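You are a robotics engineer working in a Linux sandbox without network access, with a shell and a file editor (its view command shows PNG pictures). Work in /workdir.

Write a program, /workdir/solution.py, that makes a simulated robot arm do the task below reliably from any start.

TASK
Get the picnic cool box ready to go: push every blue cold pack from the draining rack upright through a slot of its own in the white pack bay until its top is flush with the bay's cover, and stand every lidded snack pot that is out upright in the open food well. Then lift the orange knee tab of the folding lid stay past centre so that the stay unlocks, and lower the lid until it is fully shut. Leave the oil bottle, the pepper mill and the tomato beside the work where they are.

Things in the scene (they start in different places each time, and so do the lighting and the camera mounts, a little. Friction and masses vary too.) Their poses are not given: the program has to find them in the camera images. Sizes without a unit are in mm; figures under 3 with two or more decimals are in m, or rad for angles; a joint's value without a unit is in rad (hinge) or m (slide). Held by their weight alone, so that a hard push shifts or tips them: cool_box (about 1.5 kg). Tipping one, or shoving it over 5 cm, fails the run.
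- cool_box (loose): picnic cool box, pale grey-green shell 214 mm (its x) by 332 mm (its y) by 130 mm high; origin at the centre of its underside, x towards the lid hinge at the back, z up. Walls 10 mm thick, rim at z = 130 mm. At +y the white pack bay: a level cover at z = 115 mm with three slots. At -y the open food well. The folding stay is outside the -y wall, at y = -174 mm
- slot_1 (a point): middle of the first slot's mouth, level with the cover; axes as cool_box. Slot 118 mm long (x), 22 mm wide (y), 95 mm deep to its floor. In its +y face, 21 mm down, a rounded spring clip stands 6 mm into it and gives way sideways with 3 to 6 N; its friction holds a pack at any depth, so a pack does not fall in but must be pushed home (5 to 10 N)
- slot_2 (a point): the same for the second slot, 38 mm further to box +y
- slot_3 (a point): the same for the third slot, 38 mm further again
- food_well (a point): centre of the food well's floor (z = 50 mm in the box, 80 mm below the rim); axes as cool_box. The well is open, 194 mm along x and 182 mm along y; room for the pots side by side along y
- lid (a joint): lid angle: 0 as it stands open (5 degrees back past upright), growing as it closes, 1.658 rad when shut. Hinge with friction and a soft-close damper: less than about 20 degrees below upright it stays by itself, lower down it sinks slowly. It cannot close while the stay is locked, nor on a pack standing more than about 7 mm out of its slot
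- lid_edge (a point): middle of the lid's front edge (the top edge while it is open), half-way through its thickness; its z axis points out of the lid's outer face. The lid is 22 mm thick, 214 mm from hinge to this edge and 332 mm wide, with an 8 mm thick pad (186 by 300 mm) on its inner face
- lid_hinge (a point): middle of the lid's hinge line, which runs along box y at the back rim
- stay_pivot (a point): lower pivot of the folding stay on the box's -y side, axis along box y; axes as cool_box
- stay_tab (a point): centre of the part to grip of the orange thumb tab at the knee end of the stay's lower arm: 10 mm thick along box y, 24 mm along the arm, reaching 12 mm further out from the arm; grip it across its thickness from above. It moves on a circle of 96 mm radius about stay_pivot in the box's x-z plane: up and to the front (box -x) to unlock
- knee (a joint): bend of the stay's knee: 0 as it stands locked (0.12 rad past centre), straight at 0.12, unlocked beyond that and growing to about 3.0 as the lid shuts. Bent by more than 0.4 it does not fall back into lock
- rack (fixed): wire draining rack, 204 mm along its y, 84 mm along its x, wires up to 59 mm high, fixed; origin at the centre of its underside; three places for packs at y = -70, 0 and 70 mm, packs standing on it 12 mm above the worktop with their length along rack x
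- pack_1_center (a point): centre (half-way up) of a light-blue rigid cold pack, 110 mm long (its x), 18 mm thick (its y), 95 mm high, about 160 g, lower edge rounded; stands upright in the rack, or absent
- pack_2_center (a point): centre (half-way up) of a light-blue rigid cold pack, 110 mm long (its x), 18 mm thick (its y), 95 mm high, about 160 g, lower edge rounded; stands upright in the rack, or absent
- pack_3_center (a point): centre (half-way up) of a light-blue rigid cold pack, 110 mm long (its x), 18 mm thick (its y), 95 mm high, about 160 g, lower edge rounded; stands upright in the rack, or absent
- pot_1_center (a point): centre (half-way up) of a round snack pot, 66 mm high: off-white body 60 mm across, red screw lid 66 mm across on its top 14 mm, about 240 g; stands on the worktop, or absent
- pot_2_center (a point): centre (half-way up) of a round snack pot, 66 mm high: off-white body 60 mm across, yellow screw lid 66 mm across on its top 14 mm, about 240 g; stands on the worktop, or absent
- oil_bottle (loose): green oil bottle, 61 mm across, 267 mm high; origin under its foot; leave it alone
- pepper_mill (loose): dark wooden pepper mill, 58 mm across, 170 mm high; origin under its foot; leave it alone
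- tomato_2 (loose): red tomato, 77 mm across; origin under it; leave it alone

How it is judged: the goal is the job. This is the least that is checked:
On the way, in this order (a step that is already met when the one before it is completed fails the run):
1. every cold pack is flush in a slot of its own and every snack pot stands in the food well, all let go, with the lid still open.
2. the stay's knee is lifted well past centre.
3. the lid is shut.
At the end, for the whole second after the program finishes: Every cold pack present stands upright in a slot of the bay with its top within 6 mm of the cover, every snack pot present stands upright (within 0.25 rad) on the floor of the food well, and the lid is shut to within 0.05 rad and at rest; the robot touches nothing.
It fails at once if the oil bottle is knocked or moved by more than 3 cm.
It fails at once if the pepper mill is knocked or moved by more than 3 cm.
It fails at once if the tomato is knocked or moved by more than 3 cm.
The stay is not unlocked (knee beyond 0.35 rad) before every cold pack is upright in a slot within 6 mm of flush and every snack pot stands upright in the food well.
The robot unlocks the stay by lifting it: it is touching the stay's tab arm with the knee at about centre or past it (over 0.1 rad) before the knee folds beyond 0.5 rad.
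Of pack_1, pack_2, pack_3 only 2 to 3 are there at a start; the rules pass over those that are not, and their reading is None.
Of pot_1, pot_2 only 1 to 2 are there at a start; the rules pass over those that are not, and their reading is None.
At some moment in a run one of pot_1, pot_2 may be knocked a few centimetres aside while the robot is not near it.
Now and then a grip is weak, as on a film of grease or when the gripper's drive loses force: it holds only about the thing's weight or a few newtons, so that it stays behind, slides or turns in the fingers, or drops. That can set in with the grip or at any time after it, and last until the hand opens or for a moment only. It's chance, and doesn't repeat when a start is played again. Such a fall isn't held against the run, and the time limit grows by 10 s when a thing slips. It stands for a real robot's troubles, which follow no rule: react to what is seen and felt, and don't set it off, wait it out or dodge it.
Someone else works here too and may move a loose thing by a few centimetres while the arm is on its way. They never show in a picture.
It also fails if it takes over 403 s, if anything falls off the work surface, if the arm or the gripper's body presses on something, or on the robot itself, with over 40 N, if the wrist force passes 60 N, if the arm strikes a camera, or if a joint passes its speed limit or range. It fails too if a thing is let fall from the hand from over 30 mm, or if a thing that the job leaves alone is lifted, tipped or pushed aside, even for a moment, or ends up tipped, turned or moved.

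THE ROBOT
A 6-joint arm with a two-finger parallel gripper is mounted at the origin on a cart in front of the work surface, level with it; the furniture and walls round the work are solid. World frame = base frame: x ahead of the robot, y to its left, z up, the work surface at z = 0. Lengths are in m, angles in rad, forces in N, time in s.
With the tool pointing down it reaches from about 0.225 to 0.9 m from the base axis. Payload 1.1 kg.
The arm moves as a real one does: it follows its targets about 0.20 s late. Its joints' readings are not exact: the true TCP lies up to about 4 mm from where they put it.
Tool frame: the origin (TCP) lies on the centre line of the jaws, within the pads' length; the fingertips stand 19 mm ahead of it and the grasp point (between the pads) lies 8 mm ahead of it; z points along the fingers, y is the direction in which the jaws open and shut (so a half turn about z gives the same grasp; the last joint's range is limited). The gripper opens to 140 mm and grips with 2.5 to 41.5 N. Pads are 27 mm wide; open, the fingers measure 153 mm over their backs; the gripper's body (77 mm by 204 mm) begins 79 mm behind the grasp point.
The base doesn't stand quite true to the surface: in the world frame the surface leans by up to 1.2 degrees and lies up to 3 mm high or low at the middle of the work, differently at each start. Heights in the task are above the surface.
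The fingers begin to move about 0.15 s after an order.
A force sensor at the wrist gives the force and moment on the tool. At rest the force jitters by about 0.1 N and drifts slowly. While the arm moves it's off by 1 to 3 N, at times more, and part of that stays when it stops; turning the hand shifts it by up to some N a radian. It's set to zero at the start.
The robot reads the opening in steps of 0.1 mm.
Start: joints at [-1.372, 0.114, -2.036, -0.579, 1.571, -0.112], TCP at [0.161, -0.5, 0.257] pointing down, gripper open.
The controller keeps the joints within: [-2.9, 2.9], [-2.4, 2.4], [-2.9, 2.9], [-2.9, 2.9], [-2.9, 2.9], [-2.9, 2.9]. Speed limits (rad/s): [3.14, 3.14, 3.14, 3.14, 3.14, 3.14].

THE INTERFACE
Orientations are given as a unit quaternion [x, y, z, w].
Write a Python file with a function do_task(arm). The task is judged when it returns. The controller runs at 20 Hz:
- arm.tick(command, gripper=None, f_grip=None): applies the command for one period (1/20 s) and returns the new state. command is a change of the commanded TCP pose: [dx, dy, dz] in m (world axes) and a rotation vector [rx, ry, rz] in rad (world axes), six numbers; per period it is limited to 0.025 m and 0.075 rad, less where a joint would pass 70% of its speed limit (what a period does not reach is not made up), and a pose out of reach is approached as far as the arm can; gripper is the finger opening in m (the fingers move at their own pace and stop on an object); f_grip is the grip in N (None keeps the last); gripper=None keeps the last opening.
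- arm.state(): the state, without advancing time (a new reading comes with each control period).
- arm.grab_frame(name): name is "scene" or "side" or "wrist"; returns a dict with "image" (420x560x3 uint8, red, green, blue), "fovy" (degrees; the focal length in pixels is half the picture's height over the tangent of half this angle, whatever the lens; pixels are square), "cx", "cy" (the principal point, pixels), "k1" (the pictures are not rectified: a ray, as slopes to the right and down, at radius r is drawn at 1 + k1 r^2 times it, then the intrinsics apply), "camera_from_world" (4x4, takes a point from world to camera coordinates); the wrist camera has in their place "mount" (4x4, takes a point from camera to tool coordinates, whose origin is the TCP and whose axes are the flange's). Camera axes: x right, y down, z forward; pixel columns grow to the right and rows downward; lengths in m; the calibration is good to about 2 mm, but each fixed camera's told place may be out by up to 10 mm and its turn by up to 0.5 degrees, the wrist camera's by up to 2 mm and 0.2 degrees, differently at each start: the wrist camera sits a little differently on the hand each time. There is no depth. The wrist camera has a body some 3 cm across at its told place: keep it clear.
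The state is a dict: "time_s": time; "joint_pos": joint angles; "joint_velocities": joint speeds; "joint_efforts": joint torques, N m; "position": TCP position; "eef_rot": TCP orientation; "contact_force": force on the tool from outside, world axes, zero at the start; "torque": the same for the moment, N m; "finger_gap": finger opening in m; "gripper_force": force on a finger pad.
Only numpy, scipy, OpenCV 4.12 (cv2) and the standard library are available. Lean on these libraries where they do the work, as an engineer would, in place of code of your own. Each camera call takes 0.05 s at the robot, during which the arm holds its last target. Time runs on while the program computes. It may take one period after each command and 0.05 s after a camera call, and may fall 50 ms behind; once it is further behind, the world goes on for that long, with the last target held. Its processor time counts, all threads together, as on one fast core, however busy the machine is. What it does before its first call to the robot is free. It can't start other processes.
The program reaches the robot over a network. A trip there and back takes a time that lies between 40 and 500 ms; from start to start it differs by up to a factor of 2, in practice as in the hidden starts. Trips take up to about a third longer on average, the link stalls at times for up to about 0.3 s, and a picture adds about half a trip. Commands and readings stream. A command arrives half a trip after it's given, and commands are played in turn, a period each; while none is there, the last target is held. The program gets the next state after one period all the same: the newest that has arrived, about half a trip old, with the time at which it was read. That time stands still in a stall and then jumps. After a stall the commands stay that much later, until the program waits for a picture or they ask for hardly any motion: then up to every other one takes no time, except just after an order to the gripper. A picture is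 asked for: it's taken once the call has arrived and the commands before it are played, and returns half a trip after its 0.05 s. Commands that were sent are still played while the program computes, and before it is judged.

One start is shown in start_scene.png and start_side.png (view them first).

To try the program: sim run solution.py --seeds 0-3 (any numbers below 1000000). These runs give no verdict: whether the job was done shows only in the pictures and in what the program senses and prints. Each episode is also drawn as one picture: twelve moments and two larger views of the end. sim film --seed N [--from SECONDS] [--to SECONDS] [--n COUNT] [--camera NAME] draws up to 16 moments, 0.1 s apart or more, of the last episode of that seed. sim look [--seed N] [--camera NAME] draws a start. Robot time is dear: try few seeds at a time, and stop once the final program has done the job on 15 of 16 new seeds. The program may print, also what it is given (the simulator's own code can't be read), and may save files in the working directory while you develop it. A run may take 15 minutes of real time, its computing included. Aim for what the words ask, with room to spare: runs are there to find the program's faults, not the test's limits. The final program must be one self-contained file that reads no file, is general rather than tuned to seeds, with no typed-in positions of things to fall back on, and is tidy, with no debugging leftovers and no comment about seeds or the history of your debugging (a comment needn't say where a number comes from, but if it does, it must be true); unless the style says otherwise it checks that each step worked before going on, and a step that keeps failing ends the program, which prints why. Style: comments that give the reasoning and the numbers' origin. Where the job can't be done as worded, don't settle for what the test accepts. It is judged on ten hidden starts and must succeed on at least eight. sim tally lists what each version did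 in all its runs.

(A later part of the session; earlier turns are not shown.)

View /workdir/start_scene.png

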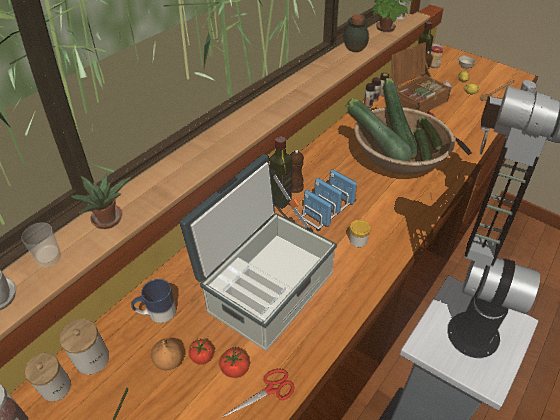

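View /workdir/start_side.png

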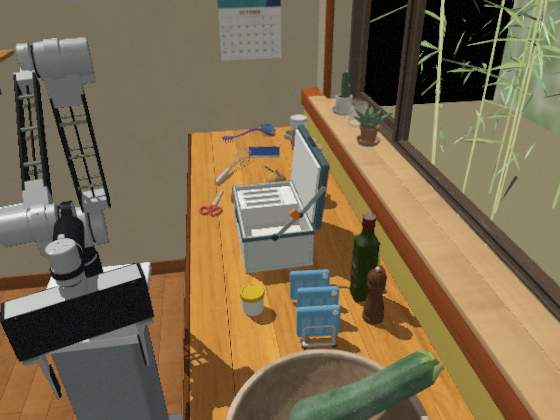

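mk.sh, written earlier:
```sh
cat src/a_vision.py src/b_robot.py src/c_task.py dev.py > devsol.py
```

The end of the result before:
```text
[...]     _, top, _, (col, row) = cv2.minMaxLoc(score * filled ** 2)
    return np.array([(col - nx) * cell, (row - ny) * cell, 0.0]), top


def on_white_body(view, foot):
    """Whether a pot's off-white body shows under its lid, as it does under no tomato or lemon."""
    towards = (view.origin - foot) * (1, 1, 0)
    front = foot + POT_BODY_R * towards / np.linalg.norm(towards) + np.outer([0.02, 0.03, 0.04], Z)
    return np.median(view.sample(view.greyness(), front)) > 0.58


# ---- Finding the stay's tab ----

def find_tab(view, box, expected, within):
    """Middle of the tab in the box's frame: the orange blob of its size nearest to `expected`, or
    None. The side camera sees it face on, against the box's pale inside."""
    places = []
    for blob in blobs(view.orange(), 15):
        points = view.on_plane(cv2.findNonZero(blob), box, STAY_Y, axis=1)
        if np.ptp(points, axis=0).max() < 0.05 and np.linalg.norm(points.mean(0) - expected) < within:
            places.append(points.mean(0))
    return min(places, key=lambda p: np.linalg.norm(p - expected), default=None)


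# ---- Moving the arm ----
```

```bash
cd /workdir && cat src/a_vision.py
```

```bash
cd /workdir && cat src/b_robot.py; cat mk.sh; cat ed.py
```

```bash
cd /workdir && sed -n 1,330p src/c_task.py
```

```bash
cd /workdir && sed -n 331,800p src/c_task.py
```

```text
"""Pack the cool box, unlock its stay and shut its lid."""
import cv2
import numpy as np
from scipy.ndimage import map_coordinates, uniform_filter1d
from scipy.optimize import least_squares
from scipy.spatial.transform import Rotation, Slerp

# ---- Dimensions (m, rad). "Given": from the task text. "Measured": from wrist pictures. ----

# Cool box, in its own frame. Given:
RIM_Z, COVER_Z, FLOOR_Z = 0.130, 0.115, 0.050
INNER_X, INNER_Y = 0.097, 0.156           # half sizes inside the 10 mm walls
BAY_Y = 0.026                             # the 182 mm well ends here
SLOT_HALF = (0.059, 0.011)
HINGE = np.array([0.107, 0.0, RIM_Z])
LID_LENGTH, LID_THICK, LID_SHUT = 0.214, 0.022, 1.658
STAY_Y, TAB_RADIUS, TAB_THICK = -0.174, 0.096, 0.010
# Measured (the 38 mm pitch of the slots is given):
SLOTS = [np.array([-0.012, 0.051 + 0.038 * k, COVER_Z]) for k in range(3)]
PIVOT = np.array([-0.015, STAY_Y, 0.126])
TAB_LOCKED = 0.96                         # the tab's bearing from the pivot, above box +x
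TAB_SEEN = np.array([0.046, STAY_Y, 0.199])       # middle of all its orange, in the side camera

# Packs and pots. Given:
PACK_HALF = np.array([0.055, 0.009, 0.0475])
PACK_RACK_Z = 0.012 + PACK_HALF[2]        # height of a pack's centre in the rack
POT_HEIGHT, POT_BODY_R, POT_LID_R, POT_LID_H = 0.066, 0.030, 0.033, 0.014
# Measured: the blue outline, its edge radius, and the white cap by one top corner.
PACK_SEEN, PACK_EDGE = np.array([0.0542, 0.009, 0.047]), 0.008
PACK_CAP = np.array([0.044, 0.009, 0.035])

# Gripper, in the tool frame. Given:
TIP, GRASP, PAD_HALF, WIDE = 0.019, 0.008, 0.0135, 0.140
BODY_HALF_X, BODY_HALF_Y, BODY_Z = 0.0385, 0.102, -0.071
REACH = (0.225, 0.9)

X, Y, Z = np.eye(3)


class Failed(Exception):
    """A step that could not be made to work; the message says why."""


# ---- Rigid transforms, as 4x4 matrices ----

def pose(position=(0, 0, 0), rotation=None):
    T = np.eye(4)
    T[:3, 3] = position
    if rotation is not None:
        T[:3, :3] = rotation.as_matrix()
    return T


def turn(axis, angle):
    return Rotation.from_rotvec(axis * angle)


def rotation_of(T):
    return Rotation.from_matrix(T[:3, :3])


def apply(T, points):
    return np.asarray(points) @ T[:3, :3].T + T[:3, 3]


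inv = np.linalg.inv


def nudged(T, step):
    """T moved by step[:3] and turned by the rotation vector step[3:], in its own axes."""
    return T @ pose(step[:3], Rotation.from_rotvec(step[3:]))


def raised(T, height):
    return pose(Z * height) @ T


def hand(position, yaw=0.0, tilt=0.0):
    """Tool pose pointing down; at yaw 0 the jaws move along y and the camera is at +x.
    A positive tilt leans the hand back, away from its camera side, about the jaw axis."""
    return pose(position, turn(Z, yaw) * turn(Y, -tilt) * turn(X, np.pi))


def yaw_of(T):
    return np.arctan2(T[1, 0], T[0, 0])


def lean_of(T):
    """Angle between a frame's z axis and its parent's."""
    return np.arccos(np.clip(T[2, 2], -1, 1))


# ---- Pictures ----

class View:
    """One picture with its calibration; `hidden` marks what the hand covers."""

    def __init__(self, frame, tool, gap, shift=(0, 0, 0)):
        self.image = frame["image"]
        self.size = self.image.shape[:2]
        self.focal = self.size[0] / 2 / np.tan(np.radians(frame["fovy"]) / 2)
        self.centre = np.array([frame["cx"], frame["cy"]])
        self.k1 = frame["k1"]
        self.tool, self.on_wrist = tool, "mount" in frame
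        if self.on_wrist:                 # `shift` corrects the camera's told place
            self.pose = tool @ pose(shift) @ frame["mount"]
        else:
            self.pose = pose(shift) @ inv(frame["camera_from_world"])
        self.origin = self.pose[:3, 3]
        self.from_world = inv(self.pose)
        self.known = np.zeros(self.size, np.uint8)
        self.hidden = np.ones(self.size, np.uint8)
        self.hidden[2:-2, 2:-2] = 0
        if self.on_wrist:
            self.hidden[372:] = 1         # the gripper's body begins at row 385 to 400
        # The fingers taper from 7 mm at the tip; all has 2 mm added for the mount's error.
        for side in (-1, 1):
            finger = [(x, side * (gap / 2 + y), z) for x in (-0.016, 0.016)
                      for z, back in ((TIP + 0.002, 0.009), (-0.07, 0.015)) for y in (-0.002, back)]
            carriage = [(x, side * (gap / 2 + y), z) for x in (-0.016, 0.016)
                        for z in (-0.066, -0.07) for y in (-0.002, 0.04)]
            for part in (finger, carriage):
                self.hidden |= self.silhouette(apply(tool, part))

    def project(self, points):
        c = apply(self.from_world, points)
        slope = c[..., :2] / np.maximum(c[..., 2:], 1e-3)
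        # The distortion law folds back far outside the picture, so it is capped there.
        r2 = np.minimum((slope ** 2).sum(-1, keepdims=True), 1.0)
        return self.centre + self.focal * slope * (1 + self.k1 * r2)

    def rays(self, pixels):
        slope = (np.asarray(pixels, float).reshape(-1, 1, 2) - self.centre) / self.focal
        slope = cv2.undistortPoints(slope, np.eye(3), np.array([self.k1, 0, 0, 0]))[:, 0]
        return np.c_[slope, np.ones(len(slope))] @ self.pose[:3, :3].T

    def on_plane(self, pixels, frame, level, axis=2):
        """Where the pixels' rays meet a coordinate plane of `frame`, in that frame."""
        origin, rays = apply(inv(frame), self.origin), self.rays(pixels) @ frame[:3, :3]
        return origin + rays * ((level - origin[axis]) / rays[:, axis:axis + 1])

    def silhouette(self, points):
        mask = np.zeros(self.size, np.uint8)
        corners = np.clip(self.project(points), -5000, 5000).round().astype(np.int32)
        return cv2.fillConvexPoly(mask, cv2.convexHull(corners), 1)

    def sample(self, channel, points):
        """A picture channel at world points; 0 outside the picture."""
        uv = self.project(points)
        return map_coordinates(channel, [uv[..., 1], uv[..., 0]], output=np.float32, order=1)

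    def cover(self, points):
        """Leave out a known thing: what lies behind its outline is treated as not seen."""
        outline = cv2.dilate(self.silhouette(points), np.ones((5, 5)))
        self.hidden |= outline
        self.known |= outline

    def channels(self):
        return cv2.split(cv2.GaussianBlur(self.image.astype(np.float32), (0, 0), 0.7))

    def blue(self):
        """Mask of the packs' blue, by ratios so that shade does not matter. The box's teal trim
        is greener, and darker than a pack is where it looks as green (in full light)."""
        r, g, b = self.channels()
        least = 0.15 * b + 6 if self.on_wrist else 0.07 * b + 2       # the fixed cameras are paler
        mask = (b - r > least) & ((b - g > 0.27 * (b - r)) | (b > 160)) & (self.known == 0)
        return cv2.morphologyEx(mask.astype(np.uint8), cv2.MORPH_OPEN, np.ones((3, 3)))

    def lid_tint(self, colour):
        """Nearness of each pixel's hue to red or yellow: about 0.5 on wood, 0 on grey."""
        r, g, b = self.channels()
        vivid = np.clip((r - b) / (0.5 * r + 10), 0, 1)
        return vivid * (r - g if colour == "red" else np.minimum(g, 2 * r - g) - b) / (np.abs(r - b) + 5)

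    def orange(self):
        """Mask of the tab's orange, which is redder than the wood."""
        r, g, b = self.channels()
        mask = (r - b > 0.5 * r) & (r > 70) & (np.abs((g - b) / (np.abs(r - b) + 1) - 0.38) < 0.15)
        return cv2.morphologyEx(mask.astype(np.uint8), cv2.MORPH_OPEN, np.ones((3, 3)))

    def greyness(self):
        """Near 1 on white and grey, under 0.5 on wood and on coloured things."""
        channels = np.array(self.channels())
        return channels.min(0) / (channels.max(0) + 10)


def blobs(mask, min_area):
    count, labels, stats, _ = cv2.connectedComponentsWithStats(mask)
    return [(labels == k).astype(np.uint8) for k in range(1, count)
            if stats[k, cv2.CC_STAT_AREA] >= min_area]


def middle(mask):
    return np.argwhere(mask).mean(0)[::-1]


def grid(xs, ys, z):
    x, y = np.meshgrid(xs, ys)
    return np.dstack([x, y, np.full_like(x, z)])


# ---- Finding the box: its white cover and floor against the darker slots and walls ----

def box_edges():
    """Points about 3 mm apart on those edges, with normals from the white to the dark side."""
    rectangles = [(s[0] - SLOT_HALF[0], s[0] + SLOT_HALF[0], s[1] - SLOT_HALF[1],
                   s[1] + SLOT_HALF[1], COVER_Z, -1) for s in SLOTS]
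    rectangles += [(-INNER_X, INNER_X, BAY_Y, INNER_Y, COVER_Z, 1),
                   (-INNER_X, INNER_X, -INNER_Y, BAY_Y, FLOOR_Z, 1)]
    rows = []
    for x0, x1, y0, y1, z, sign in rectangles:
        for x in np.arange(x0 + 0.004, x1 - 0.003, 0.003):
            rows += [(x, y0, z, 0, -sign, 0), (x, y1, z, 0, sign, 0)]
        for y in np.arange(y0 + 0.004, y1 - 0.003, 0.003):
            rows += [(x0, y, z, -sign, 0, 0), (x1, y, z, sign, 0, 0)]
    return np.hsplit(np.array(rows), 2)


EDGE_POINTS, EDGE_NORMALS = box_edges()
AT_WALL = (EDGE_POINTS[:, 2] == FLOOR_Z) | (np.abs(EDGE_POINTS[:, :2]) == (INNER_X, INNER_Y)).any(1)


def whiteness(view):
    """The darkest channel: high on white only, low on wood, packs and grey alike."""
    return cv2.GaussianBlur(view.image.min(2).astype(np.float32), (0, 0), 0.7)


def search_box(view, frame, half_x, half_y, half_yaw):
    """Best match of the box's edges within a range round `frame`, good to a few mm.
    The picture is rectified onto the cover's and the floor's plane and its gradients there are
    correlated with the edge normals, so no first guess is needed within the range."""
    cell, half = 0.002, 100               # the template's 100 cells cover the box's half diagonal
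    nx, ny = round(half_x / cell), round(half_y / cell)
    xs, ys = np.arange(-nx - half, nx + half + 1) * cell, np.arange(-ny - half, ny + half + 1) * cell
    white, layers = whiteness(view), []
    for z in (COVER_Z, FLOOR_Z):
        points = apply(frame, grid(xs, ys, z))
        flat = cv2.GaussianBlur(view.sample(white, points), (0, 0), 1.0)
        clear = cv2.erode(view.sample(1 - view.hidden, points), np.ones((5, 5)))
        for axis, slope in enumerate(np.gradient(flat)[::-1]):
            layers.append((z, axis, -np.tanh(slope / 15) * clear))
    best = (-np.inf, None)
    for yaw in np.arange(-half_yaw, half_yaw + 1e-6, 0.025):
        spin = turn(Z, yaw)
        cells = np.round(spin.apply(EDGE_POINTS)[:, :2] / cell).astype(int) + half
        normals, score = spin.apply(EDGE_NORMALS), 0
        for z, axis, layer in layers:
            template, here = np.zeros((2 * half + 1,) * 2, np.float32), EDGE_POINTS[:, 2] == z
            template[cells[here, 1], cells[here, 0]] = normals[here, axis]
            score = score + cv2.matchTemplate(layer, template, cv2.TM_CCORR)
        _, top, _, (col, row) = cv2.minMaxLoc(score)
        if top > best[0]:
            best = (top, frame @ pose(((col - nx) * cell, (row - ny) * cell, 0), spin))
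    return best[1]


def visible_edges(view, box):
    """Which edge points the walls and the bay leave in sight, with something dark beside them."""
    eye = apply(inv(box), view.origin)

    def crossing(z):
        return EDGE_POINTS + (eye - EDGE_POINTS) * (z - EDGE_POINTS[:, 2:]) / (eye[2] - EDGE_POINTS[:, 2:])

    seen = (np.abs(crossing(RIM_Z)[:, :2]) < (INNER_X - 0.001, INNER_Y - 0.001)).all(1)
    seen &= (EDGE_POINTS[:, 2] == COVER_Z) | (crossing(COVER_Z)[:, 1] < BAY_Y - 0.002)
    return seen & ((EDGE_POINTS[:, 1] != BAY_Y) | (eye[1] < BAY_Y - 0.02))


def fit_box(view, box, spread):
    """Refine the box's pose on its edges; `spread` is the prior's deviation for each of the six
    freedoms. Returns the pose and the share of the edges in sight that were matched."""
    prior, step, spread = box, np.zeros(6), np.array(spread)
    white = whiteness(view)
    # Edges next to the fingers, a pack or a pot's lid belong to those, not to the box.
    coloured = (view.greyness() < 0.45) & (view.image.max(2) > 90)
    clear = 1 - cv2.dilate(view.hidden | coloured, np.ones((7, 7)))
    for reach in (10, 5, 2.5):            # pixels searched to either side of each edge
        points, normals = apply(box, EDGE_POINTS), EDGE_NORMALS @ box[:3, :3].T
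        uv = view.project(points)
        along = view.project(points + 1e-3 * np.cross(normals, box[:3, 2])) - uv
        across = along[:, ::-1] * (1, -1) / (np.linalg.norm(along, axis=1, keepdims=True) + 1e-9)
        across *= np.sign((across * (view.project(points + 1e-3 * normals) - uv)).sum(1))[:, None]
        offsets = np.arange(-reach - 1, reach + 1.1, 0.25)
        line = uv[:, None] + across[:, None] * offsets[:, None]
        profile = map_coordinates(white, [line[..., 1], line[..., 0]], order=1)
        drop = profile[:, :-8] - profile[:, 8:]           # over 2 px
        # A wall often casts a narrow shadow whose edge is the stronger one. Its own foot is the
        # step that ends darkest, so steps are weighed by that to choose, then placed unweighted.
        darkest = (drop / (profile[:, :-8] + 10) / (profile[:, 8:] + 10) ** 1.5).argmax(1)
        near = np.abs(np.arange(drop.shape[1]) - darkest[:, None]) <= 5
        drop = np.where(near | ~AT_WALL[:, None], drop, 0)
        peak = drop.argmax(1)
        seen = visible_edges(view, box) & (view.sample(clear, points) > 0.99)
        ok = seen & (drop.max(1) > 12) & (peak > 0) & (peak < drop.shape[1] - 1)
        found, scale = uv + across * offsets[peak + 4, None], reach / 4

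        def misses(s):
            return ((view.project(apply(nudged(prior, s), EDGE_POINTS)) - found) * across).sum(1)[ok]

        def residuals(s):
            miss = misses(s) / scale      # outliers (shadows, clips) saturate; the prior does not
            return np.r_[scale * np.sign(miss) * np.sqrt(np.log1p(miss ** 2)), s / spread]

        step = least_squares(residuals, step, x_scale=spread, max_nfev=15).x
        box = nudged(prior, step)
    return box, (np.abs(misses(step)) < 1.2).sum() / max(seen.sum(), 100)


# ---- Finding packs: a rounded box fitted to the outline of their blue ----

def pack_support(normals):
    """How far a pack reaches from its centre along unit directions (a box with rounded edges)."""
    return np.abs(normals) @ (PACK_SEEN - PACK_EDGE) + PACK_EDGE


CORNERS = np.array([(x, y, z) for x in (-1, 1) for y in (-1, 1) for z in (-1, 1)])
PACK_CORNERS = CORNERS * PACK_HALF


def outline(view, mask):
    """Planes through the camera that touch the masked thing, one for each side of the mask's
    convex hull: (view, outward normals, weights, which sides are only where the view is cut)."""
    hull = cv2.convexHull(cv2.findNonZero(mask))
    hull = cv2.approxPolyDP(hull, 0.6, True)[:, 0]
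    after = np.roll(hull, -1, axis=0)
    normals = np.cross(view.rays(hull), view.rays(after))
    normals /= np.linalg.norm(normals, axis=1, keepdims=True) + 1e-12
    normals *= -np.sign(normals @ view.rays(middle(mask))[0])[:, None]
    along = np.linspace(hull, after, 9).round().astype(int)
    cut = cv2.dilate(view.hidden, np.ones((5, 5)))[along[..., 1], along[..., 0]].mean(0) > 0.5
    return view, normals, np.sqrt(np.linalg.norm(after - hull, axis=1) / 10), cut


def fit_outlines(outlines, guess, spread):
    """Pose at which a pack touches the planes of its outlines, and the mean miss in pixels.
    `spread` is the deviation allowed from the guess in each of its six freedoms."""
    weight = np.concatenate([o[2] for o in outlines])
    # A seventh unknown: the mask stops about 1 px short of the outline, depending on the background.
    spread = np.r_[spread, 0.5]

    def misses(s):
        T, out = nudged(guess, s[:6]), []
        for view, normals, _, cut in outlines:
            offset = T[:3, 3] - view.origin
            beyond = normals @ offset + pack_support(normals @ T[:3, :3])
            beyond = beyond * view.focal / np.linalg.norm(offset) - 1 - s[6]
            out.append(np.where(cut, np.minimum(beyond, 0), beyond))
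        return np.concatenate(out)

    def residuals(s):
        miss = misses(s)
        return np.r_[weight * miss / (1 + miss ** 2) ** 0.25, s / spread]

    step = least_squares(residuals, np.zeros(7), x_scale=spread, max_nfev=25).x
    return nudged(guess, step[:6]), np.average(np.abs(misses(step)), weights=weight ** 2)


def fit_pack(view, guess, spread, margin=12):
    """A pack's pose from the blue that lies mostly within `margin` pixels of where it is
    expected, and the fit's miss in pixels; (None, inf) if there is none."""
    zone = cv2.dilate(view.silhouette(apply(guess, PACK_CORNERS)), np.ones((2 * margin + 1,) * 2))
    parts = [b for b in blobs(view.blue(), 25) if (b & zone).sum() > 0.5 * b.sum()]
    if sum(b.sum() for b in parts) < 200:
        return None, np.inf
    return fit_outlines([outline(view, sum(parts))], guess, spread)


def sunk(pack, box):
    """How far a pack would reach into the worktop, the well's floor or the bay's cover."""
    x, y, z = apply(inv(box) @ pack, CORNERS * (PACK_HALF - PACK_EDGE)).T
    inside = (np.abs(x) < INNER_X) & (np.abs(y) < INNER_Y)
    ground = inside * np.where(y > BAY_Y, COVER_Z, FLOOR_Z)
    if lean_of(inv(box) @ pack) < 0.3 or lean_of(inv(box) @ pack) > np.pi - 0.3:
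        ground = np.minimum(ground, 0.02 + (y < BAY_Y) * FLOOR_Z)     # it may stand in a slot
    return max(0.0, (ground + PACK_EDGE - z).max())


def fit_fallen_pack(sightings, box):
    """Pose of a pack lying anyhow, from (view, mask) pairs taken from different places."""
    # Start where the rays through the masks' middles meet, from a spread of orientations.
    rays = [v.rays(middle(mask))[0] for v, mask in sightings]
    off_ray = [np.eye(3) - np.outer(r, r) / (r @ r) for r in rays]
    centre = np.linalg.solve(sum(off_ray), sum(m @ v.origin for m, (v, _) in zip(off_ray, sightings)))
    view, mask = sightings[0]
    shadow = view.on_plane(cv2.findNonZero(mask), np.eye(4), centre[2])[:, :2]
    yaw = np.radians(cv2.minAreaRect(shadow.astype(np.float32))[2])
    outlines, spread = [outline(*s) for s in sightings], np.array([0.05] * 3 + [1.0] * 3)
    starts = [turn(Z, yaw + side) * turn(X, lean) * turn(Y, spin) for side in (0, np.pi / 2)
              for lean in (0, -0.8, 0.8, np.pi / 2) for spin in (0, np.pi / 2)]
    # A partly hidden outline fits several poses; each 5 mm into solid ground counts as 1 px of miss.
    pack, miss = min((fit_outlines(outlines, pose(centre, r), spread) for r in starts),
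                     key=lambda fit: fit[1] + sunk(fit[0], box) / 0.005)

    # The outline is the same either way up. The cap marks the top: a spot that is not blue with blue
    # beside it. Where it cannot be seen, as on a pack standing in a slot, up is up.
    def top_marked(T):
        score = T[2, 2]
        for view, _ in sightings:
            cap = PACK_CAP * (1, np.sign(apply(inv(T), view.origin)[1]), 1) + CORNERS * (0.003, 0, 0.003)
            blue = view.blue()
            score += ((1 - view.sample(blue | view.hidden, apply(T, cap))).mean()
                      * view.sample(blue, apply(T, cap - X * 0.018)).mean())
        return score

    return max((pack @ pose(rotation=turn(axis, np.pi)) for axis in (0 * X, X, Y, Z)), key=top_marked), miss


# ---- Finding pots: the round edge of the lid ----

LID_TINT = {"red": 0.72, "yellow": 0.58}      # just under the dullest tint seen on each lid


def find_lid(view, colour, frame, half_x, half_y):
    """Best place for an upright pot on the x-y plane of `frame`, within a range round its origin.
    Bright wood is as yellow as a shaded lid, so no threshold will do: the picture is rectified onto
    the lid's plane and searched for a ring where the tint steps down outwards.
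    Returns the pot's foot in `frame` and the share of the ring that shows such a step."""
    cell = max(0.001, 0.7 * np.linalg.norm(view.origin - frame[:3, 3]) / view.focal)
    half = int(POT_LID_R / cell) + 4
    nx, ny = round(half_x / cell), round(half_y / cell)
    xs, ys = np.arange(-nx - half, nx + half + 1) * cell, np.arange(-ny - half, ny + half + 1) * cell
    points = apply(frame, grid(xs, ys, POT_HEIGHT - 0.004))
    tint = cv2.GaussianBlur(view.sample(view.lid_tint(colour), points), (0, 0), 1.0)
    slopes = np.gradient(tint)[::-1]
    strength = np.hypot(*slopes) + 0.012
    dx, dy = np.meshgrid(*[np.arange(-half, half + 1, dtype=np.float32)] * 2)
    radius = np.hypot(dx, dy) + 1e-6
    ring = np.exp(-0.5 * (radius - POT_LID_R / cell) ** 2)
    score = -sum(cv2.matchTemplate(slope / strength, (ring * d / radius / ring.sum()).astype(np.float32), cv2.TM_CCORR)
                 for slope, d in zip(slopes, (dx, dy)))
    # The disc inside must have the colour too: this rules out shadows and the other pot.
    disc = (radius < 0.8 * POT_LID_R / cell).astype(np.float32)
    filled = cv2.matchTemplate((tint > LID_TINT[colour]).astype(np.float32), disc / disc.sum(), cv2.TM_CCORR)
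    _, top, _, (col, row) = cv2.minMaxLoc(score * filled ** 2)
    return np.array([(col - nx) * cell, (row - ny) * cell, 0.0]), top


def on_white_body(view, foot):
    """Whether a pot's off-white body shows under its lid, as it does under no tomato or lemon."""
    towards = (view.origin - foot) * (1, 1, 0)
    front = foot + POT_BODY_R * towards / np.linalg.norm(towards) + np.outer([0.02, 0.03, 0.04], Z)
    return np.median(view.sample(view.greyness(), front)) > 0.58


# ---- Finding the stay's tab ----

def find_tab(view, box, expected, within):
    """Middle of the tab in the box's frame: the orange blob of its size nearest to `expected`, or
    None. The side camera sees it face on, against the box's pale inside."""
    places = []
    for blob in blobs(view.orange(), 15):
        points = view.on_plane(cv2.findNonZero(blob), box, STAY_Y, axis=1)
        if np.ptp(points, axis=0).max() < 0.05 and np.linalg.norm(points.mean(0) - expected) < within:
            places.append(points.mean(0))
    return min(places, key=lambda p: np.linalg.norm(p - expected), default=None)
```

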